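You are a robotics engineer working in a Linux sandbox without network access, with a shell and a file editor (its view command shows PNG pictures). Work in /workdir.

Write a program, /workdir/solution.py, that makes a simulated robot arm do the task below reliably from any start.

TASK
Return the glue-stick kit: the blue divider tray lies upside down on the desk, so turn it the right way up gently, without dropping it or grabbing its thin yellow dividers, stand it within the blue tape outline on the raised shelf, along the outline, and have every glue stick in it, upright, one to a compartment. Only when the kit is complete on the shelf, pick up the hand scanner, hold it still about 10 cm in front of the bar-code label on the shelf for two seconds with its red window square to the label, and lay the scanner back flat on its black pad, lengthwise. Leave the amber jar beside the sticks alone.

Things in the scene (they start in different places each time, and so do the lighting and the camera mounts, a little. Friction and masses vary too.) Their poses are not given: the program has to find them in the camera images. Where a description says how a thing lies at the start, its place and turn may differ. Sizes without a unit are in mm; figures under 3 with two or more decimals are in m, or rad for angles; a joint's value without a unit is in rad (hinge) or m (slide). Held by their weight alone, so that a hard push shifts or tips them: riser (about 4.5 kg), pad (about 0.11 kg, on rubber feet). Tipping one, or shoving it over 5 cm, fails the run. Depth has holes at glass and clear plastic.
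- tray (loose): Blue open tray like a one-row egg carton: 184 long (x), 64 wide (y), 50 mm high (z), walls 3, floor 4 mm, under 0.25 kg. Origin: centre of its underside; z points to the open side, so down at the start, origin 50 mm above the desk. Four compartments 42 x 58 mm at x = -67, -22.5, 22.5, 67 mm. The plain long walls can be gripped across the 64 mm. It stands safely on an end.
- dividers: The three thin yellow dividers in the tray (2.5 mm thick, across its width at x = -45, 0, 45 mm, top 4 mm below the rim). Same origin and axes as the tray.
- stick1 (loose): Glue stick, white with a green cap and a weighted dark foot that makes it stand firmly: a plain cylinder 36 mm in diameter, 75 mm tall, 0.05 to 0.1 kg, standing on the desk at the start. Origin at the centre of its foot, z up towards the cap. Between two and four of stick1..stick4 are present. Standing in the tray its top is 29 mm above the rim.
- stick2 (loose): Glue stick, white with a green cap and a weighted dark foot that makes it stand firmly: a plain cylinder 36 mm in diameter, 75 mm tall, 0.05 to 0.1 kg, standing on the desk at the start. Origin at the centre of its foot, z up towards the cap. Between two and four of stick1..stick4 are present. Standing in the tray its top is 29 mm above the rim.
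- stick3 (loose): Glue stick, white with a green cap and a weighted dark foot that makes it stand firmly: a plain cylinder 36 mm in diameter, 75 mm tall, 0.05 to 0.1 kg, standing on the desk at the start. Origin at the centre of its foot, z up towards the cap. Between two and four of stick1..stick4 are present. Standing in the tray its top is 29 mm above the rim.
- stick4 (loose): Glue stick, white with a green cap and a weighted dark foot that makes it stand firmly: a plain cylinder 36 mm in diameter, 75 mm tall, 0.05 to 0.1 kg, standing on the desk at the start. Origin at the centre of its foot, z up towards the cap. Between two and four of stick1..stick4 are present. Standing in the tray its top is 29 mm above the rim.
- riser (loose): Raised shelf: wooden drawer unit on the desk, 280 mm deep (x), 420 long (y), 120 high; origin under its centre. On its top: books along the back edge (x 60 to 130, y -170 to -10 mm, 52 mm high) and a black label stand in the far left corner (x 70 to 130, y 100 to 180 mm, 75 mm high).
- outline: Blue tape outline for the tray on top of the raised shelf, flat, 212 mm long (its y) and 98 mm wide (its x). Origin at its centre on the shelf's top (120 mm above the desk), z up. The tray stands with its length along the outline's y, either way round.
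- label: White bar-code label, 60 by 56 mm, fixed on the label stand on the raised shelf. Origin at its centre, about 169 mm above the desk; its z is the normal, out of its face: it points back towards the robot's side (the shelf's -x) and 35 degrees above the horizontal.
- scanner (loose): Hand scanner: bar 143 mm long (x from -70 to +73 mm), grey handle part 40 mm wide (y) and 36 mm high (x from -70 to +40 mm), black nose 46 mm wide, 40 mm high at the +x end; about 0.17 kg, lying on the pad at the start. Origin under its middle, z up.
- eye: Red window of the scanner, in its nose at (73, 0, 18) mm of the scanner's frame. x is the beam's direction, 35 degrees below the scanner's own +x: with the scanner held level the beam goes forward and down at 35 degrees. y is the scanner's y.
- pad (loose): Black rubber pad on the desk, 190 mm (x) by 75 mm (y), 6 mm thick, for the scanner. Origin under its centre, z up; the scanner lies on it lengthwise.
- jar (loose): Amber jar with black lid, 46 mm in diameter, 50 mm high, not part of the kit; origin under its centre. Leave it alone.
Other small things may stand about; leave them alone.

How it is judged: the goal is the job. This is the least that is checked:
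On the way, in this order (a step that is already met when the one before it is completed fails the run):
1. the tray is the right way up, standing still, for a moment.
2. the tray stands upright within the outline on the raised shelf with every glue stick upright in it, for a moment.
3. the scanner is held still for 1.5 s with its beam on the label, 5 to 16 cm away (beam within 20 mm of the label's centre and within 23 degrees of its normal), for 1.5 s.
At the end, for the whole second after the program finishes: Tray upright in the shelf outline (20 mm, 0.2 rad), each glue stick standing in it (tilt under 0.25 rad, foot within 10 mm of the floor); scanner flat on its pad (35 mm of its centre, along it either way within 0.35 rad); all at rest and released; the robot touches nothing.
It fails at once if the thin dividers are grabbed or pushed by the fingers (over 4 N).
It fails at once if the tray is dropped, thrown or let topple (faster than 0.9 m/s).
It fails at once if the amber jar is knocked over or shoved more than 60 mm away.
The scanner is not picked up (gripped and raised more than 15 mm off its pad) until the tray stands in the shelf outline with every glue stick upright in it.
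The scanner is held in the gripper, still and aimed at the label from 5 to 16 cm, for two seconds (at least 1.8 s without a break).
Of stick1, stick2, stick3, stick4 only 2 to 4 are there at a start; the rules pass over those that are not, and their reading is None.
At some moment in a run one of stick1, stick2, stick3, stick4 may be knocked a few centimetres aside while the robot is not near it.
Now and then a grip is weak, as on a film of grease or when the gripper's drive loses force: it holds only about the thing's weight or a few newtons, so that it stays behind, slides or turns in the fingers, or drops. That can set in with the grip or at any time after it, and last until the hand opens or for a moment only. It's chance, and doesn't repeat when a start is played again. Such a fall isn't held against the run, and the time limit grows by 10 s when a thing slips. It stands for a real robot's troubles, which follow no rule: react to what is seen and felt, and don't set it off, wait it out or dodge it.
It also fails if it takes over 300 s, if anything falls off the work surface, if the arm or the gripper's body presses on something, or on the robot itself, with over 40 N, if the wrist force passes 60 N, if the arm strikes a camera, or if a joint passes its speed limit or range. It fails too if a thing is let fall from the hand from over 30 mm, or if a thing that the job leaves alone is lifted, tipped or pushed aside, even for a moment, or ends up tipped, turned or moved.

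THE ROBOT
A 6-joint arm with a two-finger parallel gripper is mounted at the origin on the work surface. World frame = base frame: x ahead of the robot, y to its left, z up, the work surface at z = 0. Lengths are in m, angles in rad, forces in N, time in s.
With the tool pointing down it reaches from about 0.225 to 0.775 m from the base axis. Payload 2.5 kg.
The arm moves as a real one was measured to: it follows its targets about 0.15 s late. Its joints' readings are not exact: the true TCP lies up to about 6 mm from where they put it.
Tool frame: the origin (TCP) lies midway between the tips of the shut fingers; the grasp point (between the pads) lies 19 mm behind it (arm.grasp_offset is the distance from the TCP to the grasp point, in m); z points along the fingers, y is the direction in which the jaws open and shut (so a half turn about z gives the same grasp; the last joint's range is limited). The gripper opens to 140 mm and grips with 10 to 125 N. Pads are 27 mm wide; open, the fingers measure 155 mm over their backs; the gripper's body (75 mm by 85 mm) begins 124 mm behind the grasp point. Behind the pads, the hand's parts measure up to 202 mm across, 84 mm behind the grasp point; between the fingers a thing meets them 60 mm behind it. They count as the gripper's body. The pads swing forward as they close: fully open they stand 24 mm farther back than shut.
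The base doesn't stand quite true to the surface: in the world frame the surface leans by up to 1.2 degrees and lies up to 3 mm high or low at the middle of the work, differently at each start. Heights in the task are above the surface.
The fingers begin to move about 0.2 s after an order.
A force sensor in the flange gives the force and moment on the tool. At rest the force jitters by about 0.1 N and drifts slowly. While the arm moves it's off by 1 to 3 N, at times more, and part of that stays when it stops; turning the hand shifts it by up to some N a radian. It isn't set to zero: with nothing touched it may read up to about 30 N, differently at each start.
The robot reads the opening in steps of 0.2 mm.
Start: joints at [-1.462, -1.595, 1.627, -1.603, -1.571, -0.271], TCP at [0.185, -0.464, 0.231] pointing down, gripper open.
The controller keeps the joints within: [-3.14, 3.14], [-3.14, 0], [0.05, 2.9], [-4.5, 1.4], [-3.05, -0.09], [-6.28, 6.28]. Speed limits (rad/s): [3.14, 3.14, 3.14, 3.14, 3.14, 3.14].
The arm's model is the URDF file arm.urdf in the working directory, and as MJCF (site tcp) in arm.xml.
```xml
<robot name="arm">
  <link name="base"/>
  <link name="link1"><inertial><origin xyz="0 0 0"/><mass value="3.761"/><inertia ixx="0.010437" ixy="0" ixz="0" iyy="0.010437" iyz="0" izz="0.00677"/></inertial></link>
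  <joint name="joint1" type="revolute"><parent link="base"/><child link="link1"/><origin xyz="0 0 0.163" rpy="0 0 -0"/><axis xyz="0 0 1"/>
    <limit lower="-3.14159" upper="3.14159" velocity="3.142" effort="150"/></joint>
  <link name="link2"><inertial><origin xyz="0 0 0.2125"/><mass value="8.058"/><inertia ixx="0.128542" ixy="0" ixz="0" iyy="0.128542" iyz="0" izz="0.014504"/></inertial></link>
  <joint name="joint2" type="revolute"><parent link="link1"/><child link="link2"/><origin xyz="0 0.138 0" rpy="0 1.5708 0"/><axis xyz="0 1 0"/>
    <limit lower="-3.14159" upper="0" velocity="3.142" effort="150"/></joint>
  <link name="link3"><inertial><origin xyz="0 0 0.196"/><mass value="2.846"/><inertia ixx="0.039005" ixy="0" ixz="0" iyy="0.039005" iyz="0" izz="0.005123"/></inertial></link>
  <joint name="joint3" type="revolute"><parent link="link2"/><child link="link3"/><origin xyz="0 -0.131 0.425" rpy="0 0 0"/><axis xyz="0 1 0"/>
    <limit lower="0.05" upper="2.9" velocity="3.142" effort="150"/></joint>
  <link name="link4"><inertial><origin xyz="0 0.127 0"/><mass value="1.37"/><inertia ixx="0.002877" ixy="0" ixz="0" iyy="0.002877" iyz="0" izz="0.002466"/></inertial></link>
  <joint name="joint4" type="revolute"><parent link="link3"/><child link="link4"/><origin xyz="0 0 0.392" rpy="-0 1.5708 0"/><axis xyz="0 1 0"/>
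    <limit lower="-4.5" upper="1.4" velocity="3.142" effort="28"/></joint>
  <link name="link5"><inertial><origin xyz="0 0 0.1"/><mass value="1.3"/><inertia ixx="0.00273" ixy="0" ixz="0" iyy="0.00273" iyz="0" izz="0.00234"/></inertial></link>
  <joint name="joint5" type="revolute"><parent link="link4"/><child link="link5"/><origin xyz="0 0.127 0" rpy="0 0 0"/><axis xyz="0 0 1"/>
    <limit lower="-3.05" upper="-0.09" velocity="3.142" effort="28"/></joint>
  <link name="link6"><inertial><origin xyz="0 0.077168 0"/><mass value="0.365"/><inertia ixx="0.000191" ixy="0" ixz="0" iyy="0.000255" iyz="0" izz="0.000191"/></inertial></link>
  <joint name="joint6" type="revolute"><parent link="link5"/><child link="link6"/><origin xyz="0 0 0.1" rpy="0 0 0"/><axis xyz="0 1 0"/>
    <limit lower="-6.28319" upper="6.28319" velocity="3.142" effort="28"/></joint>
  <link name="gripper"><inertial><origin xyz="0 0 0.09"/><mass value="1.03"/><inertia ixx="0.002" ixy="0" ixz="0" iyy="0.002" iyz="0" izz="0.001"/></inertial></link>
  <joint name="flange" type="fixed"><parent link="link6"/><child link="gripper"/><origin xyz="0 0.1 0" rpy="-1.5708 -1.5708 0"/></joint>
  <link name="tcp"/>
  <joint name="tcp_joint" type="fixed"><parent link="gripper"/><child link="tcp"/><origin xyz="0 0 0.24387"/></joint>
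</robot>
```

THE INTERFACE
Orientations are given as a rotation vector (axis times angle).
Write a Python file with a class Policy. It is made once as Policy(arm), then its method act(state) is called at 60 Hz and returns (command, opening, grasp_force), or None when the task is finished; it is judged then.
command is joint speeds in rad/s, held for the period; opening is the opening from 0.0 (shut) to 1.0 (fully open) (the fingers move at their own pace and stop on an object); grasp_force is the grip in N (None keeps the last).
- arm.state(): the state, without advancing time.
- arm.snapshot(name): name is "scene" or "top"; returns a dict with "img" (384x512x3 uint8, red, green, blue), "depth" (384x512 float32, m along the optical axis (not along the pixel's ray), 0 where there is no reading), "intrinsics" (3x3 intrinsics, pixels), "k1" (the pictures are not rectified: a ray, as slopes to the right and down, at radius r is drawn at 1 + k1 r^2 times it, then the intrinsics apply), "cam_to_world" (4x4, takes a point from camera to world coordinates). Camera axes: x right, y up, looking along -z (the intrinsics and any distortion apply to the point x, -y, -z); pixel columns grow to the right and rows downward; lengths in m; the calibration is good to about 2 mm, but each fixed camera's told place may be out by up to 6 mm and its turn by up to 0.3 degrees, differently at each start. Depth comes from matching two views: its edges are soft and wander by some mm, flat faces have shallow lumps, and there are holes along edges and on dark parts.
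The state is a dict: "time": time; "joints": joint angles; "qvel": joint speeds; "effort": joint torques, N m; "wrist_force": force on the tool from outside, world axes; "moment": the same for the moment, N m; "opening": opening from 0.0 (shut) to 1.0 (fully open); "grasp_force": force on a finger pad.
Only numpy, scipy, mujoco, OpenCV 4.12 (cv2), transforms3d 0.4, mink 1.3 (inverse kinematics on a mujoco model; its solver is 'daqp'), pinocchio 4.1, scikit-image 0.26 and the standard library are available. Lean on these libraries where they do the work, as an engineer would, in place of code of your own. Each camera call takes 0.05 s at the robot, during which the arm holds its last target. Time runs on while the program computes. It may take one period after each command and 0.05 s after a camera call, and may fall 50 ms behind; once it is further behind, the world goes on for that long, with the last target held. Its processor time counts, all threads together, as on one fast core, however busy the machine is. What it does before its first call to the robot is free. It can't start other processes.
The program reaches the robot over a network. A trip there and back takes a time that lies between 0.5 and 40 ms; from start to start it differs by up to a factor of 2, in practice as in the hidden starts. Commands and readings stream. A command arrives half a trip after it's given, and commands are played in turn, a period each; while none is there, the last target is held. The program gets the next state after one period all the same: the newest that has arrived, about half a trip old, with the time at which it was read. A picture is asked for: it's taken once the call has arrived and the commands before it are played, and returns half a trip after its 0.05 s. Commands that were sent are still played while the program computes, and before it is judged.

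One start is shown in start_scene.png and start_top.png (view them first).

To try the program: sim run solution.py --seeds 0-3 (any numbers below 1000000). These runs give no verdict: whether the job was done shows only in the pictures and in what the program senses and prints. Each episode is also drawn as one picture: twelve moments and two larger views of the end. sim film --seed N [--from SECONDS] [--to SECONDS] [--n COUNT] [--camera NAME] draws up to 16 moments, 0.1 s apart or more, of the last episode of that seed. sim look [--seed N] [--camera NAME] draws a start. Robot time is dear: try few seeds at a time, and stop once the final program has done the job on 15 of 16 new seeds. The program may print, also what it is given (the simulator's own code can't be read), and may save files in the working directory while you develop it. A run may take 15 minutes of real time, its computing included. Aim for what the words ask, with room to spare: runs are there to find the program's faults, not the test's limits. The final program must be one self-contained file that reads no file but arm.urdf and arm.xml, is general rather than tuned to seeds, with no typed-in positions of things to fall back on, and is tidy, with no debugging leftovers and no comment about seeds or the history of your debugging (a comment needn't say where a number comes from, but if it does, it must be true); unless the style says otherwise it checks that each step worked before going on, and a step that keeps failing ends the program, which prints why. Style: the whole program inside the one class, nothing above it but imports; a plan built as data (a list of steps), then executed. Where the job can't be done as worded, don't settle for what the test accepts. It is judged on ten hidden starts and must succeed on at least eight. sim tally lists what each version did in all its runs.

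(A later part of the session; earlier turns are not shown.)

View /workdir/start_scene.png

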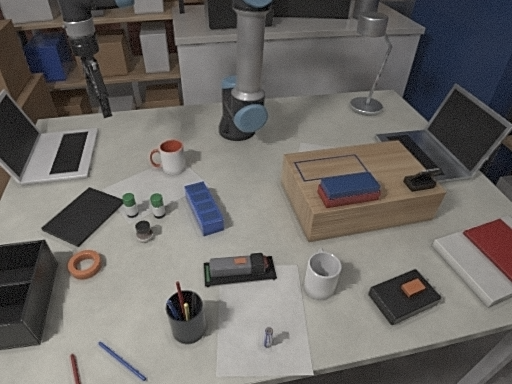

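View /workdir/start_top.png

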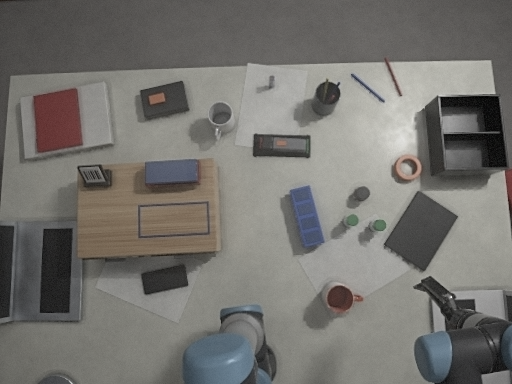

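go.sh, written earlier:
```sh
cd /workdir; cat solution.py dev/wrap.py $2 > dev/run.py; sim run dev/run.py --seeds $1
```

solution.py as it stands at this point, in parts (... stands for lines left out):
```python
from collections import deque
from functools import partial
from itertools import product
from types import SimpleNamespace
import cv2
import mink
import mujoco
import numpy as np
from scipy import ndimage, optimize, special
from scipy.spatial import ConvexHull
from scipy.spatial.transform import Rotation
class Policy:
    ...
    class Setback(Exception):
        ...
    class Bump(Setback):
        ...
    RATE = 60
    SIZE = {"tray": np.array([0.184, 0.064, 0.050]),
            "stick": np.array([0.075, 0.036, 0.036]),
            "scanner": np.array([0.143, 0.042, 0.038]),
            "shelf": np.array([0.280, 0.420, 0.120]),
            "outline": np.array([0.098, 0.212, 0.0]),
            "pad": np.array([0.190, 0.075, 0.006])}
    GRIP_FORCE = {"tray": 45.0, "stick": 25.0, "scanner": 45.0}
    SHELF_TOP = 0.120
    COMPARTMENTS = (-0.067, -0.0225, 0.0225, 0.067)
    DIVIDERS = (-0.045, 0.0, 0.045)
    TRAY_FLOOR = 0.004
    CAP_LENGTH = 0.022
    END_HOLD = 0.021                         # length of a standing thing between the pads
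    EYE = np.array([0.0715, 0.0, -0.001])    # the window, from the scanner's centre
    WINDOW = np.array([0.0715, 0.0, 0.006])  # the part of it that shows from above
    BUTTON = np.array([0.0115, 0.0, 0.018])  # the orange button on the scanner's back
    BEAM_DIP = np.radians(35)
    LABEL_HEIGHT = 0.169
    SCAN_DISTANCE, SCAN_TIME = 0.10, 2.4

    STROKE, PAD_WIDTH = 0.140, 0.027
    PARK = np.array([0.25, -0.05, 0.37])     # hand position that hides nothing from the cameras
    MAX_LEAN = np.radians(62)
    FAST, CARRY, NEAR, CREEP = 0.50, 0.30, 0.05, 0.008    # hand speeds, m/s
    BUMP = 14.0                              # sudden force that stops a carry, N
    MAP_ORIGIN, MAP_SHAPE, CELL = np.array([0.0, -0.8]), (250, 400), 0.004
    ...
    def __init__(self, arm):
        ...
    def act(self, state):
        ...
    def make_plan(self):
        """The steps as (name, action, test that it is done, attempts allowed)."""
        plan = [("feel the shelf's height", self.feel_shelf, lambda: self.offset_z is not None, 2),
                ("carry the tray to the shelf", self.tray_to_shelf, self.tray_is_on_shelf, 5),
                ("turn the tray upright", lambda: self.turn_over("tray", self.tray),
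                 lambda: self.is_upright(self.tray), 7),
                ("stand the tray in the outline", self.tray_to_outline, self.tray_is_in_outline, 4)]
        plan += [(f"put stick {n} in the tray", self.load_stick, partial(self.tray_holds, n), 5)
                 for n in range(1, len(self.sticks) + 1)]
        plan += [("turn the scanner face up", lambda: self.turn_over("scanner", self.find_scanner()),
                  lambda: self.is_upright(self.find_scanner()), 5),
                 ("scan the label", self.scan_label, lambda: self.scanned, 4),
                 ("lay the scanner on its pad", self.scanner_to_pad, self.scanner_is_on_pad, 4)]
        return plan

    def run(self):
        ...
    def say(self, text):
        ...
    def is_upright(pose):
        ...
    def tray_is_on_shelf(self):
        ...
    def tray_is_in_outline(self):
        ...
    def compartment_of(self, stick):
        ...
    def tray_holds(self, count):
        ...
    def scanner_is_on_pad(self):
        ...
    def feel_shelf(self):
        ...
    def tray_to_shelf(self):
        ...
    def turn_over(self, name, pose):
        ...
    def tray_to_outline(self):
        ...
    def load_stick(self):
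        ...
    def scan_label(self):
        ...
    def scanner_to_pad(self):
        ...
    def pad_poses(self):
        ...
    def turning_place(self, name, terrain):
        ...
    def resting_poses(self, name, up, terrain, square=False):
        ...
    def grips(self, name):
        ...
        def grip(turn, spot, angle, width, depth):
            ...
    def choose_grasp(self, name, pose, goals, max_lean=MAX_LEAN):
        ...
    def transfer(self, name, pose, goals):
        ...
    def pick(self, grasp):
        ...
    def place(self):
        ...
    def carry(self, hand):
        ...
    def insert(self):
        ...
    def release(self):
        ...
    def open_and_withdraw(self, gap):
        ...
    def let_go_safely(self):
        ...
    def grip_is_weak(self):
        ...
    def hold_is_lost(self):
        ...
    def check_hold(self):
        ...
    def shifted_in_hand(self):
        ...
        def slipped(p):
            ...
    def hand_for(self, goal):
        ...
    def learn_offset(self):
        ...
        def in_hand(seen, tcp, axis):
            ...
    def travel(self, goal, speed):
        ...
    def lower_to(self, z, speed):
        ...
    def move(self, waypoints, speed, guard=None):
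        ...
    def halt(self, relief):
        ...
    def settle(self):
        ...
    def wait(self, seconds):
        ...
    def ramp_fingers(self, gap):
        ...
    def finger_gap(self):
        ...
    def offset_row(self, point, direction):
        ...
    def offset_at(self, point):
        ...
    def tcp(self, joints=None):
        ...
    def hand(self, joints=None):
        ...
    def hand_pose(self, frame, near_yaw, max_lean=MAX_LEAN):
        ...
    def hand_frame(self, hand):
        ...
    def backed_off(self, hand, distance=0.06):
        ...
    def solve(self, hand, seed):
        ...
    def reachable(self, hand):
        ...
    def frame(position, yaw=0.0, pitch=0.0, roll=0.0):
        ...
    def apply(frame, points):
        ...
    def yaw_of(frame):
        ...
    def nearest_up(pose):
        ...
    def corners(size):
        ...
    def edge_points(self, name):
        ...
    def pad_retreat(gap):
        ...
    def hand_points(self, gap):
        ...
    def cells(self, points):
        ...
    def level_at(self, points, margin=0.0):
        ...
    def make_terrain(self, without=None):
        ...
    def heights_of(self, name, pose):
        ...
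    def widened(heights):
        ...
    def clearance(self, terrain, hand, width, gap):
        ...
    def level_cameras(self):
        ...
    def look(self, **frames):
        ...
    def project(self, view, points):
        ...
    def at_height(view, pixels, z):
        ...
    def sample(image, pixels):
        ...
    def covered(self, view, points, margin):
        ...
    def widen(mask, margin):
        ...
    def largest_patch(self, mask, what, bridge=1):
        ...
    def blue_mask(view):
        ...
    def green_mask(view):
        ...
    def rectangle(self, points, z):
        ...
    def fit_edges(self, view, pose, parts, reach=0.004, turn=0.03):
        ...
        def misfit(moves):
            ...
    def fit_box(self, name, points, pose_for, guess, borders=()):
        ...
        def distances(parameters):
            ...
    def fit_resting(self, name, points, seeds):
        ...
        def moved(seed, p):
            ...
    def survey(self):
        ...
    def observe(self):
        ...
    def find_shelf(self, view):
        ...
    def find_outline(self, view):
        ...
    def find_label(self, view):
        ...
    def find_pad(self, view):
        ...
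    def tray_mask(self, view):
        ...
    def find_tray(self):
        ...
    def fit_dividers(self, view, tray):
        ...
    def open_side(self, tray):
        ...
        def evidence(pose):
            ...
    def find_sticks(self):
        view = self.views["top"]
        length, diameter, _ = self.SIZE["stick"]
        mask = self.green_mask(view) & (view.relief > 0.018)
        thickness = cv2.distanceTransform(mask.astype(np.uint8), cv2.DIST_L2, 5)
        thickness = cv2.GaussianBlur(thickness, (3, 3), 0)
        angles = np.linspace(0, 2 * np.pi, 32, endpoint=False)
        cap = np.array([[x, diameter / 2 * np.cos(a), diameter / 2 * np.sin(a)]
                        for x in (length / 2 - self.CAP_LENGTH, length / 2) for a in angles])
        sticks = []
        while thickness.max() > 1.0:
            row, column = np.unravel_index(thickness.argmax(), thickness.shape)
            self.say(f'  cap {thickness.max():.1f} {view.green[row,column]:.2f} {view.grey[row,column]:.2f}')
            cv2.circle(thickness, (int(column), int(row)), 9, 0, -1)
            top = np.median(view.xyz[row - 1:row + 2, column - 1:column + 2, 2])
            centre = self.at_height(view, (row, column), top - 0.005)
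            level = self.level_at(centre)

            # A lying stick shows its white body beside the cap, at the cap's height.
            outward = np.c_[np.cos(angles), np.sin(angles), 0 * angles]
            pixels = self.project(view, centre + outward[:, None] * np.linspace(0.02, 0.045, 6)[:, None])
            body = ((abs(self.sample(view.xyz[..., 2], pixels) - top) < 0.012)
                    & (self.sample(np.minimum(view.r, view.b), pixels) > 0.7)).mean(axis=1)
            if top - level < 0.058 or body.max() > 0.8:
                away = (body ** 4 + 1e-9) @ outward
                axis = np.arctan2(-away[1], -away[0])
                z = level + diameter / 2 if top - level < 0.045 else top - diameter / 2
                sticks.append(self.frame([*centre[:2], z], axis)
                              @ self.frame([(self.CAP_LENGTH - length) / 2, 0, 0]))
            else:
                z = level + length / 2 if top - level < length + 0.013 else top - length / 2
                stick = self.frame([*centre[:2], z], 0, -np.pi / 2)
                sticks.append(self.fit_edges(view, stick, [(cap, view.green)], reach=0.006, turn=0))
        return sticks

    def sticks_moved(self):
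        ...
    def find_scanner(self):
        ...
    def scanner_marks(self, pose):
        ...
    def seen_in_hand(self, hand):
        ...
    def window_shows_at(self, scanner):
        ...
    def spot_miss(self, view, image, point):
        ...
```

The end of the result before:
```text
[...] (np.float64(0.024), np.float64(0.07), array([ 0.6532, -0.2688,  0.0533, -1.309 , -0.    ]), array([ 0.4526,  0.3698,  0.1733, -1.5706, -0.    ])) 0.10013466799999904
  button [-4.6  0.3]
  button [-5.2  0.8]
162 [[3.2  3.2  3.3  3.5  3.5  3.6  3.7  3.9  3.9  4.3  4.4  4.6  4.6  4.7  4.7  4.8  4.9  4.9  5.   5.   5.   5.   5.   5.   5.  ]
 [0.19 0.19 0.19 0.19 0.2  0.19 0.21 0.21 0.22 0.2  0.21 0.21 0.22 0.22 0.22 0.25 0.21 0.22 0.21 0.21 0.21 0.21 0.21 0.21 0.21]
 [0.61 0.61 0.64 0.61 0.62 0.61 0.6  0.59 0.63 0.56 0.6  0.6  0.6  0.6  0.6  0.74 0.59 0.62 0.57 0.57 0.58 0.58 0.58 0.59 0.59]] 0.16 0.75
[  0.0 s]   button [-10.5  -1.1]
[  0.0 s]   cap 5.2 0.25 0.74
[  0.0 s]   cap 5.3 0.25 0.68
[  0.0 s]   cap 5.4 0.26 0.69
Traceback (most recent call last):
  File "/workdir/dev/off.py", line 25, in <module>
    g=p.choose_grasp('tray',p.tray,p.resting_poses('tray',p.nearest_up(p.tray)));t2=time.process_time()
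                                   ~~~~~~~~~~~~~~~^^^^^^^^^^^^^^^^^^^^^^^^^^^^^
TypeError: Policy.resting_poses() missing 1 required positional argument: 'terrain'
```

```bash
cd /workdir; python3 - <<'E'
exec(open('dev/ed.py').read())
rep("            self.say(f'  cap {thickness.max():.1f} {view.green[row,column]:.2f} {view.grey[row,column]:.2f}')\n","")
rep("while thickness.max() > 1.0:","while thickness.max() > 2.2:")
rep("[0.0115, 0.0, 0.018])  ","[0.009, 0.0, 0.018])   ")
save()
E
cat > dev/inject.py <<'E'

_Logged=Policy
class Policy(_Logged):
    """dev: FAULTS = {grip number: (delay after lift, seconds open)}; KEEP selects plan steps"""
    def make_plan(s):
        s.rng=np.random.default_rng(int(s.tray[0,3]*300)); s.grip_n=0; s.faults=s.choose_faults(); s.say('faults %s'%s.faults)
        return [p for p in super().make_plan() if any(k in p[0] for k in s.KEEP)]
    def pick(s,g):
        yield from super().pick(g)
        s.grip_n+=1
        if s.grip_n in s.faults:
            d,T=s.faults[s.grip_n]; s.drop=(s.state['time']+d,T,g.width); s.say('INJECT in %.1f for %.2f'%(d,T))
    def act(s,st):
        r=super().act(st); d=getattr(s,'drop',None)
        if r and d and d[0]<st['time']<d[0]+d[1]: return r[0],(d[2]+.002)/.14,r[2]
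        return r
E
cat dev/inject.py > dev/i1.py; cat >> dev/i1.py <<'E'
    KEEP=('feel','carry the tray','turn the tray','outline')
    def choose_faults(s): return {1:(s.rng.uniform(.6,1.6),.3),3:(s.rng.uniform(.8,2),.3),5:(s.rng.uniform(.8,2),.12)}
E
cat dev/inject.py > dev/i2.py; cat >> dev/i2.py <<'E'
    KEEP=('feel','scan')
    def choose_faults(s): return {1:(s.rng.uniform(.6,2.6),.3)}
E
rm data/r_725* data/r_4083*; (sh dev/go.sh 6-7 dev/i1.py;  sh dev/go.sh 8-11 dev/i2.py) > dev/log; grep -v -e ' open ' -e lifted dev/log | sed 's/| sticks.*//'
```

```text
seed 6: ran (88.62 s, 1.68 s of it while the program computed)
  peaks (forces smoothed over 0.04 s; joint_speed as a share of its limit): {'wrist_N': 7.77, 'joint_speed': 0.57}
  printed:
    id 512593823
    [  0.0 s]   rest tray 0.56 0.15 [-0.1 -0.5  2.3 -0.3 -0.5  2.1]
    [  0.0 s]   tray [ 0.475 -0.108  0.025] up [ 0.  0. -1.] vs exp [0. 0. 0.] 
    [  0.0 s]   rest scanner 2.68 2.41 [ 0.5 -0.1 -0.1  0.  -7.8  1.4]
    [  0.0 s]   scanner 1.00 [ 0.36 -0.03  0.06  0.    0.07 -0.24 -0.18 -0.27]
    [  0.0 s]   button [-3.6 -1.3]
    [  0.0 s] faults {1: (0.6222900656554238, 0.3), 3: (0.9289893709667502, 0.3), 5: (1.5773972810572296, 0.12)}
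    [  0.0 s] feel the shelf's height
    [  9.3 s]   rest tray 0.65 0.17 [ 0.  -0.2  2.4 -0.  -1.   1. ]
    [  9.3 s]   tray [ 0.475 -0.108  0.025] up [ 0.  0. -1.] vs exp [0. 0. 0.] 
    [  9.3 s] carry the tray to the shelf
    [  9.3 s]   grasp tray room 24 gap 98 pick [ 0.475 -0.108  0.004 -0.088 -0.   ] place [ 0.478  0.258  0.124 -1.487 -0.   ]
    [ 15.2 s]   in hand 629 [ 0.4 -1.4 -1.4 -1.4] [ 0.9 -0.1  1.4]
    [ 15.2 s] INJECT in 0.6 for 0.30
    [ 16.0 s]   !! grip force low 0.3 gap 64.5
    [ 17.0 s] setback: the tray slipped from the fingers
    [ 19.3 s]   rest tray 0.49 0.29 [-0.1 -0.1  1.8 -0.2 -1.4  2.8]
    [ 19.3 s]   tray [ 0.495 -0.006  0.025] up [ 0.  0. -1.] vs exp [0. 0. 0.] 
    [ 19.3 s] carry the tray to the shelf
    [ 19.3 s]   grasp tray room 24 gap 98 pick [ 0.53  -0.017  0.015 -0.326  0.785] place [0.475 0.294 0.135 1.655 0.785]
    [ 25.5 s]   in hand 688 [-1.9  1.4 -0.7 -2.1] [-2.   0.7  0.8]
    [ 28.9 s]   in hand 1817 [ 2.1  1.7 -0.1 -3.9] [-0.   0.3 -2.7]
    [ 31.0 s]   release dz 2.8 F 46
    [ 35.0 s]   rest tray 0.23 0.19 [-0.1 -0.   1.1  0.1  0.5 -0.2]
    [ 35.0 s]   tray [0.474 0.26  0.145] up [ 0.  0. -1.] vs exp [-3.4  2.7 -2.9] 
    [ 35.0 s] turn the tray upright
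    [ 35.0 s]   grasp tray room 24 gap 98 pick [ 0.477  0.223  0.135  1.656 -0.785] place [0.478 0.248 0.249 1.655 0.785]
    [ 40.9 s]   in hand 1506 [-1.4 -1.  -0.1 -2.1] [ 0.1 -1.7 -0.3]
    [ 40.9 s] INJECT in 0.9 for 0.30
    [ 42.0 s]   !! grip force low 0.4 gap 64.5
    [ 42.9 s] setback: the tray slipped from the fingers
    [ 45.5 s]   rest tray 0.35 0.26 [-0.1 -0.   1.5 -0.1  1.8 -0.3]
    [ 45.5 s]   tray [0.472 0.264 0.145] up [ 0.  0. -1.] vs exp [-5.9  6.2 -2.9] 
    [ 45.5 s] turn the tray upright
    [ 45.5 s]   grasp tray room 24 gap 98 pick [ 0.478  0.227  0.135  1.737 -0.785] place [0.478 0.248 0.249 1.655 0.785]
    [ 51.4 s]   in hand 1455 [-0.9  0.3  1.2 -1.8] [ 0.1 -0.7 -0.1]
    [ 54.4 s]   in hand 1104 [-1.6 -1.5 -1.9 -3.3] [ 0.1 -1.3  1.9]
    [ 57.0 s]   release dz -1.9 F 46
    [ 61.2 s]   rest tray 0.18 0.18 [-0.   0.   0.2  0.1  0.2  0.3]
    [ 61.2 s]   tray [0.473 0.253 0.212] up [ 1.  0. -0.] vs exp [-4.5 -4.2  1.9] 
    [ 61.2 s] turn the tray upright
    [ 61.2 s]   grasp tray room 24 gap 98 pick [ 0.472  0.263  0.249  1.647 -0.785] place [0.475 0.294 0.135 1.655 0.785]
    [ 67.2 s]   in hand 736 [ 2.3  4.3 -2.  -2.3] [-0.3  3.4 -1. ]
    [ 67.2 s] INJECT in 1.6 for 0.12
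    [ 69.0 s]   !! grip force low 8.5 gap 64.5
    [ 69.6 s] setback: the tray slipped from the fingers
    [ 72.3 s]   rest tray 1.11 0.90 [ 0.1 -0.5 -1.1  0.6 -3.7 -8.6]
    [ 72.3 s]   dividers 0.8
    [ 72.3 s]   tray [0.429 0.25  0.145] up [0. 0. 1.] vs exp [-48.7  -7.6 -65.1] 
    [ 72.3 s] stand the tray in the outline
    [ 72.3 s]   grasp tray room 24 gap 98 pick [ 0.429  0.25   0.124  1.884 -0.   ] place [ 0.495  0.194  0.124 -1.49  -0.   ]
    [ 78.2 s]   in hand 795 [-2.6 -3.7  1.6 -3.2] [ 1.  -3.1  3.7]
    [ 81.8 s]   in hand 953 [-0.9  1.7  1.7  2.8] [-0.1  1.5 -1.7]
    [ 84.1 s]   release dz 1.4 F 36
    [ 86.9 s]   rest tray 0.84 0.57 [ 0.1  0.  12.   0.1  0.9 -0.4]
    [ 86.9 s]   dividers 2.2
    [ 86.9 s]   learn -5.6 +- 6.2
    [ 86.9 s]   learn 1.9 +- 12.2
    [ 86.9 s]   tray [0.489 0.197 0.145] up [0. 0. 1.] vs exp [-5.8  2.7 -1.4] 
    [ 86.9 s] the job is done
seed 7: ran (79.72 s, 1.84 s of it while the program computed)
  peaks (forces smoothed over 0.04 s; joint_speed as a share of its limit): {'wrist_N': 11.92, 'joint_speed': 0.58}
  printed:
    id 512526317
    [  0.0 s]   rest tray 0.27 0.17 [ 0.   0.   1.4 -0.   0.3  0.3]
    [  0.0 s]   tray [ 0.434 -0.062  0.025] up [ 0.  0. -1.] vs exp [0. 0. 0.] 
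    [  0.0 s]   rest scanner 3.16 2.82 [ 0.7 -0.7 -0.4  0.4 -9.4  1.1]
    [  0.0 s]   scanner 0.97 [ 0.44  0.01  0.1   0.03  0.11 -0.26 -0.18 -0.27]
    [  0.0 s]   button [-2.6 -3.1]
    [  0.0 s] faults {1: (1.053280396229837, 0.3), 3: (0.8936406056500593, 0.3), 5: (1.1671298147565925, 0.12)}
    [  0.0 s] feel the shelf's height
    [  9.5 s]   rest tray 0.31 0.17 [-0.  -0.1  1.7  0.1  0.2 -0.2]
    [  9.5 s]   tray [ 0.434 -0.062  0.025] up [ 0.  0. -1.] vs exp [0. 0. 0.] 
    [  9.5 s] carry the tray to the shelf
    [  9.5 s]   grasp tray room 24 gap 98 pick [ 0.434 -0.062  0.004  0.238 -0.   ] place [ 0.444  0.273  0.124  1.65  -0.   ]
    [ 15.3 s]   in hand 510 [-1.9 -2.8 -2.2 -4.2] [-1.  -0.2  2.8]
    [ 15.3 s] INJECT in 1.1 for 0.30
    [ 16.6 s]   !! grip force low 1.3 gap 64.5
    [ 17.4 s] the tray ran into something
    [ 18.2 s]   in hand 1205 [-22.5  22.8  -0.2  -3.2] [ -8.7 -20.7 -22.8]
    [ 18.2 s]   in hand 1200 [-23.   23.4  -0.5  -4.3] [ -8.8 -21.  -23.4]
    [ 18.2 s] the tray has shifted in the hand
    [ 20.0 s]   in hand 843 [ 2.8 -0.7  0.8 -4.8] [-0.2  2.9  0.4]
    [ 22.5 s]   release dz 23.8 F 46
    [ 25.4 s]   rest tray 0.44 0.24 [-0.1 -0.   1.9  0.  -0.3  0.1]
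    [ 25.4 s]   tray [0.439 0.277 0.145] up [ 0.  0. -1.] vs exp [-5.5  4.  -0.2] 
    [ 25.4 s] turn the tray upright
    [ 25.4 s]   grasp tray room 24 gap 98 pick [ 0.441  0.24   0.135  1.639 -0.785] place [0.445 0.263 0.249 1.65  0.785]
    [ 31.3 s]   in hand 1410 [ 0.5 -1.3 -0.6 -1.1] [ 0.  -0.4  0.9]
    [ 34.3 s]   in hand 1001 [-0.6 -3.6 -1.  -3.5] [-0.1  1.4  2.8]
    [ 37.1 s]   release dz -3.2 F 45
    [ 41.3 s]   rest tray 0.30 0.29 [-0.4  1.5  0.1  3.3  0.8  0.4]
    [ 41.3 s]   tray [0.44  0.27  0.212] up [1. 0. 0.] vs exp [-3.5 -2.9  3.2] 
    [ 41.3 s] turn the tray upright
    [ 41.3 s]   grasp tray room 24 gap 98 pick [ 0.44   0.28   0.249  1.654 -0.785] place [0.441 0.31  0.135 1.65  0.785]
    [ 47.3 s]   in hand 732 [ 4.7 10.9 -4.2 -2.6] [-0.7  8.3 -3.6]
    [ 47.3 s] INJECT in 0.9 for 0.30
    [ 48.5 s]   !! grip force low 0.4 gap 64.7
    [ 51.2 s]   in hand 1318 [ 9.7 21.   2.4 -3. ] [  0.7  -8.3 -23.3]
    [ 51.2 s]   in hand 1363 [ 9.5 20.2  3.3 -3.1] [  0.6  -8.  -23.1]
    [ 51.2 s] the tray has shifted in the hand
    [ 52.8 s]   in hand 1821 [ 7.2  5.3 -4.8 -2. ] [-0.   0.1 -5. ]
    [ 54.6 s]   in hand 1878 [ 5.8  4.3 -3.8 -2.6] [ 0.  -0.  -4.1]
    [ 56.4 s]   in hand 1765 [ 7.4  5.3 -5.3 -2.7] [-0.   0.2 -4.8]
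    [ 57.6 s] setback: the tray could not be set down as planned
    [ 58.2 s]   release dz 36.0 F 47
    [ 63.3 s]   rest tray 1.07 0.72 [-0.2 -0.1 11.3 -0.  -0.9  0.3]
    [ 63.3 s]   dividers 1.2
    [ 63.3 s]   tray [0.439 0.274 0.145] up [0. 0. 1.] vs exp [ -5.3   0.5 -15.5] 
    [ 63.3 s] stand the tray in the outline
    [ 63.3 s]   grasp tray room 24 gap 98 pick [ 0.439  0.274  0.124  1.685 -0.   ] place [ 0.462  0.21   0.124 -1.489 -0.   ]
    [ 69.0 s]   in hand 627 [-0.3  6.9 -1.3 -4.9] [-0.   0.2 -6.9]
    [ 73.0 s]   in hand 583 [-4.8 -4.6 -3.5  4.9] [-0.3  3.5  4.6]
    [ 75.2 s]   release dz 1.7 F 46
    [ 78.1 s]   rest tray 1.05 0.79 [-0.1  0.  11.5  0.  -0.  -0.3]
    [ 78.1 s]   dividers 1.6
    [ 78.1 s]   learn -5.9 +- 6.2
    [ 78.1 s]   learn 6.2 +- 12.5
    [ 78.1 s]   tray [0.456 0.216 0.145] up [0. 0. 1.] vs exp [-6.4  5.9 -1.7] 
    [ 78.1 s] the job is done
seed 6 drawn, picture: /workdir/pics/film_24_6.png
seed 7 drawn, picture: /workdir/pics/film_24_7.png
2 run
seed 8: ran (45.44 s, 1.67 s of it while the program computed)
  peaks (forces smoothed over 0.04 s; joint_speed as a share of its limit): {'wrist_N': 7.33, 'joint_speed': 0.56}
  printed:
    id 672650643
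    [  0.0 s]   rest tray 0.71 0.20 [ 0.   0.1  2.8 -0.1 -0.2  2.5]
    [  0.0 s]   tray [ 0.459 -0.159  0.025] up [ 0.  0. -1.] vs exp [0. 0. 0.] 
    [  0.0 s]   rest scanner 3.00 2.53 [  0.3  -0.4   0.4  -0.  -10.2   0.8]
    [  0.0 s]   scanner 0.96 [ 0.42  0.01  0.09  0.04  0.03 -0.27 -0.2  -0.28]
    [  0.0 s]   button [-1.1 -1.3]
    [  0.0 s] faults {1: (2.316364103132457, 0.3)}
    [  0.0 s] feel the shelf's height
    [  9.1 s]   rest tray 0.70 0.23 [-0.1 -0.4  2.5 -0.1 -0.5  3.9]
    [  9.1 s]   tray [ 0.459 -0.159  0.025] up [ 0.  0. -1.] vs exp [0. 0. 0.] 
    [  9.1 s]   rest scanner 2.85 2.26 [  0.5  -0.5   0.4   0.1 -10.8   0.8]
    [  9.1 s]   scanner 0.96 [ 0.42  0.01  0.09  0.04  0.05 -0.27 -0.2  -0.28]
    [  9.1 s]   button [-1.9 -1.5]
    [  9.1 s] scan the label
    [  9.1 s]   rest scanner 2.85 2.26 [  0.5  -0.5   0.4   0.1 -10.8   0.8]
    [  9.1 s]   scanner 0.96 [ 0.42  0.01  0.09  0.04  0.05 -0.27 -0.2  -0.28]
    [  9.1 s]   button [-1.9 -1.5]
    [  9.1 s]   grasp scanner room 24 gap 76 pick [ 0.666 -0.119  0.01  -1.677 -0.   ] place [ 0.449  0.397  0.215 -3.057 -0.   ]
    [ 15.1 s]   in hand 601 [-2.2 -0.5 -2.6  1.5] [0.2 1.6 0.5]
    [ 15.1 s] INJECT in 2.3 for 0.30
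    [ 17.6 s]   !! grip force low 10.2 gap 40.0
    [ 18.2 s]   window None
    [ 20.7 s] setback: the scanner slipped from the fingers
    [ 23.5 s]   rest tray 0.71 0.27 [-0.   0.1  2.2 -0.8 -0.8  4.8]
    [ 23.5 s]   tray [ 0.459 -0.159  0.025] up [ 0.  0. -1.] vs exp [0. 0. 0.] 
    [ 23.5 s]   rest scanner 5.48 1.93 [ 0.4 -1.6 -5.5  0.6 -3.  -5.4]
    [ 23.5 s]   scanner 0.99 [ 0.49  0.13  0.23  0.22  0.16 -0.01 -0.02 -0.13]
    [ 23.5 s]   button [-1.2 -4.1]
    [ 23.5 s] scan the label
    [ 23.5 s]   rest scanner 5.48 1.93 [ 0.4 -1.6 -5.5  0.6 -3.  -5.4]
    [ 23.5 s]   scanner 0.99 [ 0.49  0.13  0.23  0.22  0.16 -0.01 -0.02 -0.13]
    [ 23.5 s]   button [-1.2 -4.1]
    [ 23.5 s]   grasp scanner room 24 gap 76 pick [ 0.444  0.397  0.13  -3.163 -0.   ] place [ 0.449  0.397  0.215 -3.057 -0.   ]
    [ 29.5 s]   in hand 242 [-0.   1.6  1.8  1.9] [ 0.4 -0.  -1.6]
    [ 30.5 s]   window [-1.20824667  1.55026432]
    [ 33.0 s]   window [-1.19551017  1.4373475 ]
    [ 38.6 s]   in hand 591 [-2.9  4.4 -2.8  1.8] [ 0.2  2.4 -4.4]
    [ 40.6 s]   release dz -198.4 F 44
    [ 43.6 s]   rest tray 0.68 0.24 [-0.1 -0.1  2.5 -0.4 -0.9  3.2]
    [ 43.6 s]   tray [ 0.459 -0.159  0.025] up [ 0.  0. -1.] vs exp [0. 0. 0.] 
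    [ 43.6 s]   rest scanner 2.71 2.29 [ 0.4 -0.4  0.7 -0.1 -8.6  1. ]
    [ 43.6 s]   scanner 0.98 [ 0.42  0.01  0.09  0.04 -0.01 -0.25 -0.19 -0.28]
    [ 43.6 s]   button [ 1.3 -1.3]
    [ 43.6 s]   rest scanner 2.71 2.29 [ 0.4 -0.4  0.7 -0.1 -8.6  1. ]
    [ 43.6 s]   scanner 0.98 [ 0.42  0.01  0.09  0.04 -0.01 -0.25 -0.19 -0.28]
    [ 43.6 s]   button [ 1.3 -1.3]
    [ 43.6 s] the job is done
seed 9: ran (47.78 s, 1.58 s of it while the program computed)
  peaks (forces smoothed over 0.04 s; joint_speed as a share of its limit): {'wrist_N': 6.85, 'joint_speed': 0.53}
  printed:
    id 672495245
    [  0.0 s]   rest tray 0.33 0.16 [ 0.1  0.1  1.5  0.   1.1 -0.4]
    [  0.0 s]   tray [ 0.527 -0.069  0.025] up [ 0.  0. -1.] vs exp [0. 0. 0.] 
    [  0.0 s]   rest scanner 2.62 2.25 [ 0.  -0.   0.1  0.  -0.5  2.2]
    [  0.0 s]   scanner 1.00 [ 0.52  0.01  0.08  0.05  0.15 -0.23 -0.18 -0.26]
    [  0.0 s]   button [-3.1 -0.6]
    [  0.0 s] faults {1: (2.5382629349914416, 0.3)}
    [  0.0 s] feel the shelf's height
    [  9.1 s]   rest tray 0.29 0.15 [-0.1 -0.   1.2  0.1  1.6  0.1]
    [  9.1 s]   tray [ 0.527 -0.069  0.025] up [ 0.  0. -1.] vs exp [0. 0. 0.] 
    [  9.1 s]   rest scanner 2.60 2.38 [-0.1 -0.4  0.4  0.1  1.2  1.8]
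    [  9.1 s]   scanner 1.00 [ 0.49 -0.    0.08  0.04  0.07 -0.25 -0.19 -0.27]
    [  9.1 s]   button [-1.7 -0.8]
    [  9.1 s] scan the label
    [  9.1 s]   rest scanner 2.60 2.38 [-0.1 -0.4  0.4  0.1  1.2  1.8]
    [  9.1 s]   scanner 1.00 [ 0.49 -0.    0.08  0.04  0.07 -0.25 -0.19 -0.27]
    [  9.1 s]   button [-1.7 -0.8]
    [  9.1 s]   grasp scanner room 24 gap 76 pick [ 0.694 -0.132  0.01  -1.651 -0.   ] place [ 0.501  0.374  0.215 -3.058 -0.   ]
    [ 15.1 s]   in hand 632 [-7.9  1.6 -2.7  1.5] [ 0.6  7.3 -1.6]
    [ 15.1 s] INJECT in 2.5 for 0.30
    [ 17.9 s]   !! grip force low 6.6 gap 40.0
    [ 18.1 s]   window None
    [ 20.6 s] setback: the scanner slipped from the fingers
    [ 23.5 s]   rest tray 0.46 0.15 [0.2 0.  1.7 0.2 2.5 3.4]
    [ 23.5 s]   tray [ 0.527 -0.069  0.025] up [ 0.  0. -1.] vs exp [0. 0. 0.] 
    [ 23.5 s]   rest scanner 5.62 2.11 [-0.  -1.6 -6.2  0.5 -2.7 -4.4]
    [ 23.5 s]   scanner 0.94 [ 0.51  0.12  0.15  0.16  0.14 -0.03 -0.04 -0.11]
    [ 23.5 s]   button [ 0.2 -2.1]
    [ 23.5 s] scan the label
    [ 23.5 s]   rest scanner 5.62 2.11 [-0.  -1.6 -6.2  0.5 -2.7 -4.4]
    [ 23.5 s]   scanner 0.94 [ 0.51  0.12  0.15  0.16  0.14 -0.03 -0.04 -0.11]
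    [ 23.5 s]   button [ 0.2 -2.1]
    [ 23.5 s]   grasp scanner room 24 gap 76 pick [ 0.486  0.41   0.13  -3.066 -0.   ] place [ 0.501  0.374  0.215 -3.058 -0.   ]
    [ 29.5 s]   in hand 154 [-0.3  7.7 -1.7  7.3] [-0.  -0.  -7.7]
    [ 30.6 s]   window [0.94493948 2.14905033]
    [ 33.1 s]   window [0.49876556 2.11892104]
    [ 38.5 s]   in hand 649 [-10.5   8.8  -4.6   2.6] [ 1.3  9.4 -8.9]
    [ 38.5 s]   in hand 633 [-11.9   8.1  -3.6   2.9] [ 1.5 11.  -8.2]
    [ 38.5 s] the scanner has shifted in the hand
    [ 40.0 s]   in hand 623 [-8.9  0.1  0.   2.4] [ 1.2  8.8 -0.7]
    [ 42.8 s]   release dz -195.7 F 35
    [ 45.9 s]   rest tray 0.43 0.13 [0.1 0.  2.  0.1 1.5 1.2]
    [ 45.9 s]   tray [ 0.527 -0.069  0.025] up [ 0.  0. -1.] vs exp [0. 0. 0.] 
    [ 45.9 s]   rest scanner 2.62 2.40 [ 0.2  0.1  0.5 -0.  -1.5  1.3]
    [ 45.9 s]   scanner 1.00 [ 0.49  0.    0.08  0.05  0.17 -0.22 -0.16 -0.23]
    [ 45.9 s]   button [-3.3 -0.7]
    [ 45.9 s]   rest scanner 2.62 2.40 [ 0.2  0.1  0.5 -0.  -1.5  1.3]
    [ 45.9 s]   scanner 1.00 [ 0.49  0.    0.08  0.05  0.17 -0.22 -0.16 -0.23]
    [ 45.9 s]   button [-3.3 -0.7]
    [ 45.9 s] the job is done
seed 10: ran (58.89 s, 2.76 s of it while the program computed)
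  peaks (forces smoothed over 0.04 s; joint_speed as a share of its limit): {'wrist_N': 7.46, 'joint_speed': 0.55}
  printed:
    id 672802795
    [  0.0 s]   rest tray 0.26 0.19 [0.2 0.  1.  0.1 0.7 1.8]
    [  0.0 s]   tray [ 0.433 -0.112  0.025] up [ 0.  0. -1.] vs exp [0. 0. 0.] 
    [  0.0 s]   rest scanner 2.99 2.65 [ 0.1 -0.1  0.   0.2 -5.1  1.9]
    [  0.0 s]   scanner 1.00 [ 0.35 -0.05  0.02 -0.04  0.04 -0.25 -0.18 -0.26]
    [  0.0 s]   button [-0.4 -3.8]
    [  0.0 s] faults {1: (1.368632743765966, 0.3)}
    [  0.0 s] feel the shelf's height
    [  9.6 s]   rest tray 0.33 0.19 [-0.1 -0.1  1.6  0.  -0.1 -0.4]
    [  9.6 s]   tray [ 0.433 -0.112  0.025] up [ 0.  0. -1.] vs exp [0. 0. 0.] 
    [  9.6 s]   rest scanner 3.26 2.64 [  0.9  -0.6  -0.2   0.1 -14.7   2.2]
    [  9.6 s]   scanner 0.99 [ 0.35 -0.05  0.02 -0.05  0.12 -0.24 -0.17 -0.24]
    [  9.6 s]   button [-3.7 -4.1]
    [  9.6 s] scan the label
    [  9.6 s]   rest scanner 3.26 2.64 [  0.9  -0.6  -0.2   0.1 -14.7   2.2]
    [  9.6 s]   scanner 0.99 [ 0.35 -0.05  0.02 -0.05  0.12 -0.24 -0.17 -0.24]
    [  9.6 s]   button [-3.7 -4.1]
    [  9.6 s]   grasp scanner room 24 gap 76 pick [ 0.689 -0.062  0.01  -1.573 -0.   ] place [ 0.484  0.435  0.215 -3.228 -0.   ]
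    [ 15.6 s]   in hand 568 [-5.   0.5 -2.   3.5] [ 0.   4.6 -0.5]
    [ 15.6 s] INJECT in 1.4 for 0.30
    [ 16.9 s]   !! grip force low 25.3 gap 39.2
    [ 18.0 s] setback: the scanner ran into something
    [ 18.5 s]   release dz -14.1 F 47
    [ 22.3 s]   rest tray 0.30 0.23 [-0.  -0.2  0.9  0.4  0.6  2.9]
    [ 22.3 s]   tray [ 0.433 -0.112  0.025] up [ 0.  0. -1.] vs exp [0. 0. 0.] 
    [ 22.3 s]   rest scanner 3.84 2.71 [  0.5   0.7   1.5  -0.6 -15.    1.6]
    [ 22.3 s]   scanner 0.99 [-0.25 -0.15 -0.08 -0.16  0.04  0.12  0.2   0.14]
    [ 22.3 s] turn the scanner face up
    [ 22.3 s]   rest scanner 3.84 2.71 [  0.5   0.7   1.5  -0.6 -15.    1.6]
    [ 22.3 s]   scanner 0.99 [-0.25 -0.15 -0.08 -0.16  0.04  0.12  0.2   0.14]
    [ 22.3 s]   grasp scanner room 24 gap 76 pick [ 0.702 -0.093  0.01  -1.294 -0.   ] place [ 0.48   0.406  0.127 -1.657 -0.   ]
    [ 28.4 s]   in hand 470 [-1.7  3.8  6.5  2.4] [-0.9  3.  -3.8]
    [ 28.4 s]   in hand 447 [-2.1  2.2  5.2  1.7] [-0.9  3.1 -2.3]
    [ 32.7 s]   in hand 227 [ 2.8 -1.4  0.1  0.4] [-0.2 -2.8  1.4]
    [ 35.8 s]   release dz -5.0 F 44
    [ 38.9 s]   rest tray 0.24 0.17 [-0.   0.   1.1 -0.1  0.4  0.9]
    [ 38.9 s]   tray [ 0.433 -0.112  0.025] up [ 0.  0. -1.] vs exp [0. 0. 0.] 
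    [ 38.9 s]   rest scanner 6.43 2.55 [  2.5  -0.1  -6.9  -0.5 -22.1  -2.8]
    [ 38.9 s]   scanner 0.88 [-0.07 -0.07  0.    0.    0.38  0.45  0.45  0.36]
    [ 38.9 s] turn the scanner face up
    [ 38.9 s]   rest scanner 6.43 2.55 [  2.5  -0.1  -6.9  -0.5 -22.1  -2.8]
    [ 38.9 s]   scanner 0.88 [-0.07 -0.07  0.    0.    0.38  0.45  0.45  0.36]
    [ 38.9 s] setback: no clear grasp
    [ 38.9 s]   rest tray 0.34 0.21 [0.1 0.1 1.3 0.2 0.1 1.6]
    [ 38.9 s]   tray [ 0.433 -0.112  0.025] up [ 0.  0. -1.] vs exp [0. 0. 0.] 
    [ 38.9 s]   rest scanner 6.49 2.79 [ 1.6 -0.4 -6.5 -0.9 -8.2 -1.7]
    [ 38.9 s]   scanner 0.90 [-0.11 -0.05  0.    0.    0.31  0.45  0.44  0.39]
    [ 38.9 s] turn the scanner face up
    [ 38.9 s]   rest scanner 6.49 2.79 [ 1.6 -0.4 -6.5 -0.9 -8.2 -1.7]
    [ 38.9 s]   scanner 0.90 [-0.11 -0.05  0.    0.    0.31  0.45  0.44  0.39]
    [ 38.9 s]   grasp scanner room 24 gap 72 pick [ 0.473  0.384  0.138 -1.618  0.785] place [ 0.484  0.405  0.214 -0.086 -0.785]
    [ 45.7 s]   in hand 413 [ 7.3  0.4  3.4 -4.3] [-0.2 -4.6 -6.7]
    [ 47.5 s]   !! grip force low 25.0 gap 45.2
    [ 48.8 s]   in hand 510 [ 2.8  2.1  4.2 -1.3] [ 5.1 -0.4  0.2]
    [ 51.2 s]   release dz -0.0 F 51
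    [ 55.6 s]   rest tray 0.33 0.20 [-0.  -0.3  1.5  0.3  1.4  3.8]
    [ 55.6 s]   tray [ 0.433 -0.112  0.025] up [ 0.  0. -1.] vs exp [0. 0. 0.] 
    [ 55.6 s]   rest scanner 8.48 5.70 [-0.6 -0.7 -5.8 -1.1  8.9 -0.8]
    [ 55.6 s]   scanner 0.69 [ 0.22 -0.15 -0.06  0.12 -0.01 -0.14 -0.16 -0.25]
    [ 55.6 s]   button [12.2 13.5]
    [ 55.6 s] scan the label
    [ 55.6 s]   rest scanner 8.48 5.70 [-0.6 -0.7 -5.8 -1.1  8.9 -0.8]
    [ 55.6 s]   scanner 0.69 [ 0.22 -0.15 -0.06  0.12 -0.01 -0.14 -0.16 -0.25]
    [ 55.6 s]   button [12.2 13.5]
    [ 55.6 s] setback: no clear grasp
    [ 55.6 s]   rest tray 0.27 0.18 [ 0.  -0.1  0.8  0.1 -0.1  1.6]
    [ 55.6 s]   tray [ 0.433 -0.112  0.025] up [ 0.  0. -1.] vs exp [0. 0. 0.] 
    [ 55.6 s]   rest scanner 7.48 4.98 [ 1.   0.3 -3.3 -0.4 -6.4  5.8]
    [ 55.6 s]   scanner 0.70 [ 0.3   0.11 -0.08 -0.16 -0.06 -0.24 -0.16 -0.18]
    [ 55.6 s]   button [ 12.2 -19.8]
    [ 55.6 s] scan the label
    [ 55.6 s]   rest scanner 7.48 4.98 [ 1.   0.3 -3.3 -0.4 -6.4  5.8]
    [ 55.6 s]   scanner 0.70 [ 0.3   0.11 -0.08 -0.16 -0.06 -0.24 -0.16 -0.18]
    [ 55.6 s]   button [ 12.2 -19.8]
    [ 55.6 s] setback: no clear grasp
    [ 55.6 s]   rest tray 0.41 0.26 [ 0.  -0.   1.6  0.1  0.5  1.5]
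    [ 55.6 s]   tray [ 0.433 -0.112  0.025] up [ 0.  0. -1.] vs exp [0. 0. 0.] 
    [ 55.6 s]   rest scanner 7.84 5.28 [-1.  -1.7 -4.5 -1.7 10.8 -0.8]
    [ 55.6 s]   scanner 0.69 [ 0.21 -0.15 -0.06  0.13 -0.02 -0.14 -0.16 -0.24]
    [ 55.6 s]   button [12.8 13.6]
    [ 55.6 s] scan the label
    [ 55.6 s]   rest scanner 7.84 5.28 [-1.  -1.7 -4.5 -1.7 10.8 -0.8]
    [ 55.6 s]   scanner 0.69 [ 0.21 -0.15 -0.06  0.13 -0.02 -0.14 -0.16 -0.24]
    [ 55.6 s]   button [12.8 13.6]
    [ 55.6 s] setback: no clear grasp
    [ 55.6 s]   rest tray 0.32 0.19 [-0.  -0.   1.3 -0.1  0.8  1.7]
    [ 55.6 s]   tray [ 0.433 -0.112  0.025] up [ 0.  0. -1.] vs exp [0. 0. 0.] 
    [ 55.6 s]   rest scanner 8.10 5.47 [-0.6 -1.8 -4.9 -1.2  9.6 -0.2]
    [ 55.6 s]   scanner 0.69 [ 0.22 -0.15 -0.06  0.13  0.   -0.13 -0.16 -0.24]
    [ 55.6 s]   button [12.1 13.2]
    [ 55.6 s] stopping: could not scan the label in 4 attempts
seed 11: ran (42.99 s, 1.4 s of it while the program computed)
  peaks (forces smoothed over 0.04 s; joint_speed as a share of its limit): {'wrist_N': 7.54, 'joint_speed': 0.54}
  printed:
    id 672515258
    [  0.0 s]   rest tray 0.47 0.38 [ 0.  -0.1  1.2  0.1  0.3  1.3]
    [  0.0 s]   tray [ 0.436 -0.195  0.025] up [ 0.  0. -1.] vs exp [0. 0. 0.] 
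    [  0.0 s]   rest scanner 2.56 2.31 [  0.5  -0.2  -0.5  -0.1 -10.4   2.5]
    [  0.0 s]   scanner 0.99 [ 0.44 -0.04  0.04 -0.01  0.15 -0.24 -0.18 -0.26]
    [  0.0 s]   button [-3.4 -1.3]
    [  0.0 s] faults {1: (1.5065607924596738, 0.3)}
    [  0.0 s] feel the shelf's height
    [  9.3 s]   rest tray 0.48 0.29 [ 0.   0.1  1.5 -0.1  0.2  0.7]
    [  9.3 s]   tray [ 0.436 -0.195  0.025] up [ 0.  0. -1.] vs exp [0. 0. 0.] 
    [  9.3 s]   rest scanner 2.66 2.39 [ 0.7 -0.2 -0.9 -0.1 -9.4  2.8]
    [  9.3 s]   scanner 1.00 [ 0.43 -0.04  0.04 -0.02  0.16 -0.24 -0.18 -0.26]
    [  9.3 s]   button [-4.4 -2.5]
    [  9.3 s] scan the label
    [  9.3 s]   rest scanner 2.66 2.39 [ 0.7 -0.2 -0.9 -0.1 -9.4  2.8]
    [  9.3 s]   scanner 1.00 [ 0.43 -0.04  0.04 -0.02  0.16 -0.24 -0.18 -0.26]
    [  9.3 s]   button [-4.4 -2.5]
    [  9.3 s]   grasp scanner room 24 gap 76 pick [ 0.708 -0.1    0.01  -1.407 -0.   ] place [ 0.422  0.421  0.215 -3.051 -0.   ]
    [ 15.3 s]   in hand 511 [-5.1 -0.8 -2.9  7.5] [-0.7  4.4  0.8]
    [ 15.3 s] INJECT in 1.5 for 0.30
    [ 17.1 s]   !! grip force low 6.3 gap 40.0
    [ 18.0 s] setback: the scanner slipped from the fingers
    [ 20.7 s]   rest tray 0.53 0.32 [-0.1 -0.   1.9  0.4  0.   2.6]
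    [ 20.7 s]   tray [ 0.436 -0.195  0.025] up [ 0.  0. -1.] vs exp [0. 0. 0.] 
    [ 20.7 s]   rest scanner 6.14 2.12 [ 1.  -1.2 -6.1  0.7 -5.6  1.2]
    [ 20.7 s]   scanner 0.95 [ 0.3  -0.04  0.    0.    0.28  0.02  0.02 -0.05]
    [ 20.7 s]   button [-3.5  2.6]
    [ 20.7 s] scan the label
    [ 20.7 s]   rest scanner 6.14 2.12 [ 1.  -1.2 -6.1  0.7 -5.6  1.2]
    [ 20.7 s]   scanner 0.95 [ 0.3  -0.04  0.    0.    0.28  0.02  0.02 -0.05]
    [ 20.7 s]   button [-3.5  2.6]
    [ 20.7 s]   grasp scanner room 24 gap 76 pick [ 0.463  0.232  0.13  -1.747 -0.   ] place [ 0.422  0.421  0.215 -3.051 -0.   ]
    [ 26.4 s]   in hand 307 [-0.   0.   0.   5.9] [ 0.  0. -0.]
    [ 28.2 s]   window [-3.50660489  0.58050503]
    [ 30.8 s]   window [-3.43730839  0.72840068]
    [ 36.4 s]   in hand 518 [ 1.1  7.7 -2.4  8.2] [ 0.2 -1.6 -7.8]
    [ 38.1 s]   release dz -196.1 F 44
    [ 41.2 s]   rest tray 0.61 0.39 [-0.2  0.   1.8 -0.   0.1  2.1]
    [ 41.2 s]   tray [ 0.436 -0.195  0.025] up [ 0.  0. -1.] vs exp [0. 0. 0.] 
    [ 41.2 s]   rest scanner 2.55 2.47 [ 0.2 -0.1 -0.4  0.1 -3.   1.3]
    [ 41.2 s]   scanner 0.97 [ 0.43 -0.04  0.04 -0.02  0.16 -0.23 -0.17 -0.26]
    [ 41.2 s]   button [-4.3 -1.6]
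    [ 41.2 s]   rest scanner 2.55 2.47 [ 0.2 -0.1 -0.4  0.1 -3.   1.3]
    [ 41.2 s]   scanner 0.97 [ 0.43 -0.04  0.04 -0.02  0.16 -0.23 -0.17 -0.26]
    [ 41.2 s]   button [-4.3 -1.6]
    [ 41.2 s] the job is done
seed 8 drawn, picture: /workdir/pics/film_28_8.png
seed 9 drawn, picture: /workdir/pics/film_28_9.png
seed 10 drawn, picture: /workdir/pics/film_28_10.png
seed 11 drawn, picture: /workdir/pics/film_28_11.png
4 run
```

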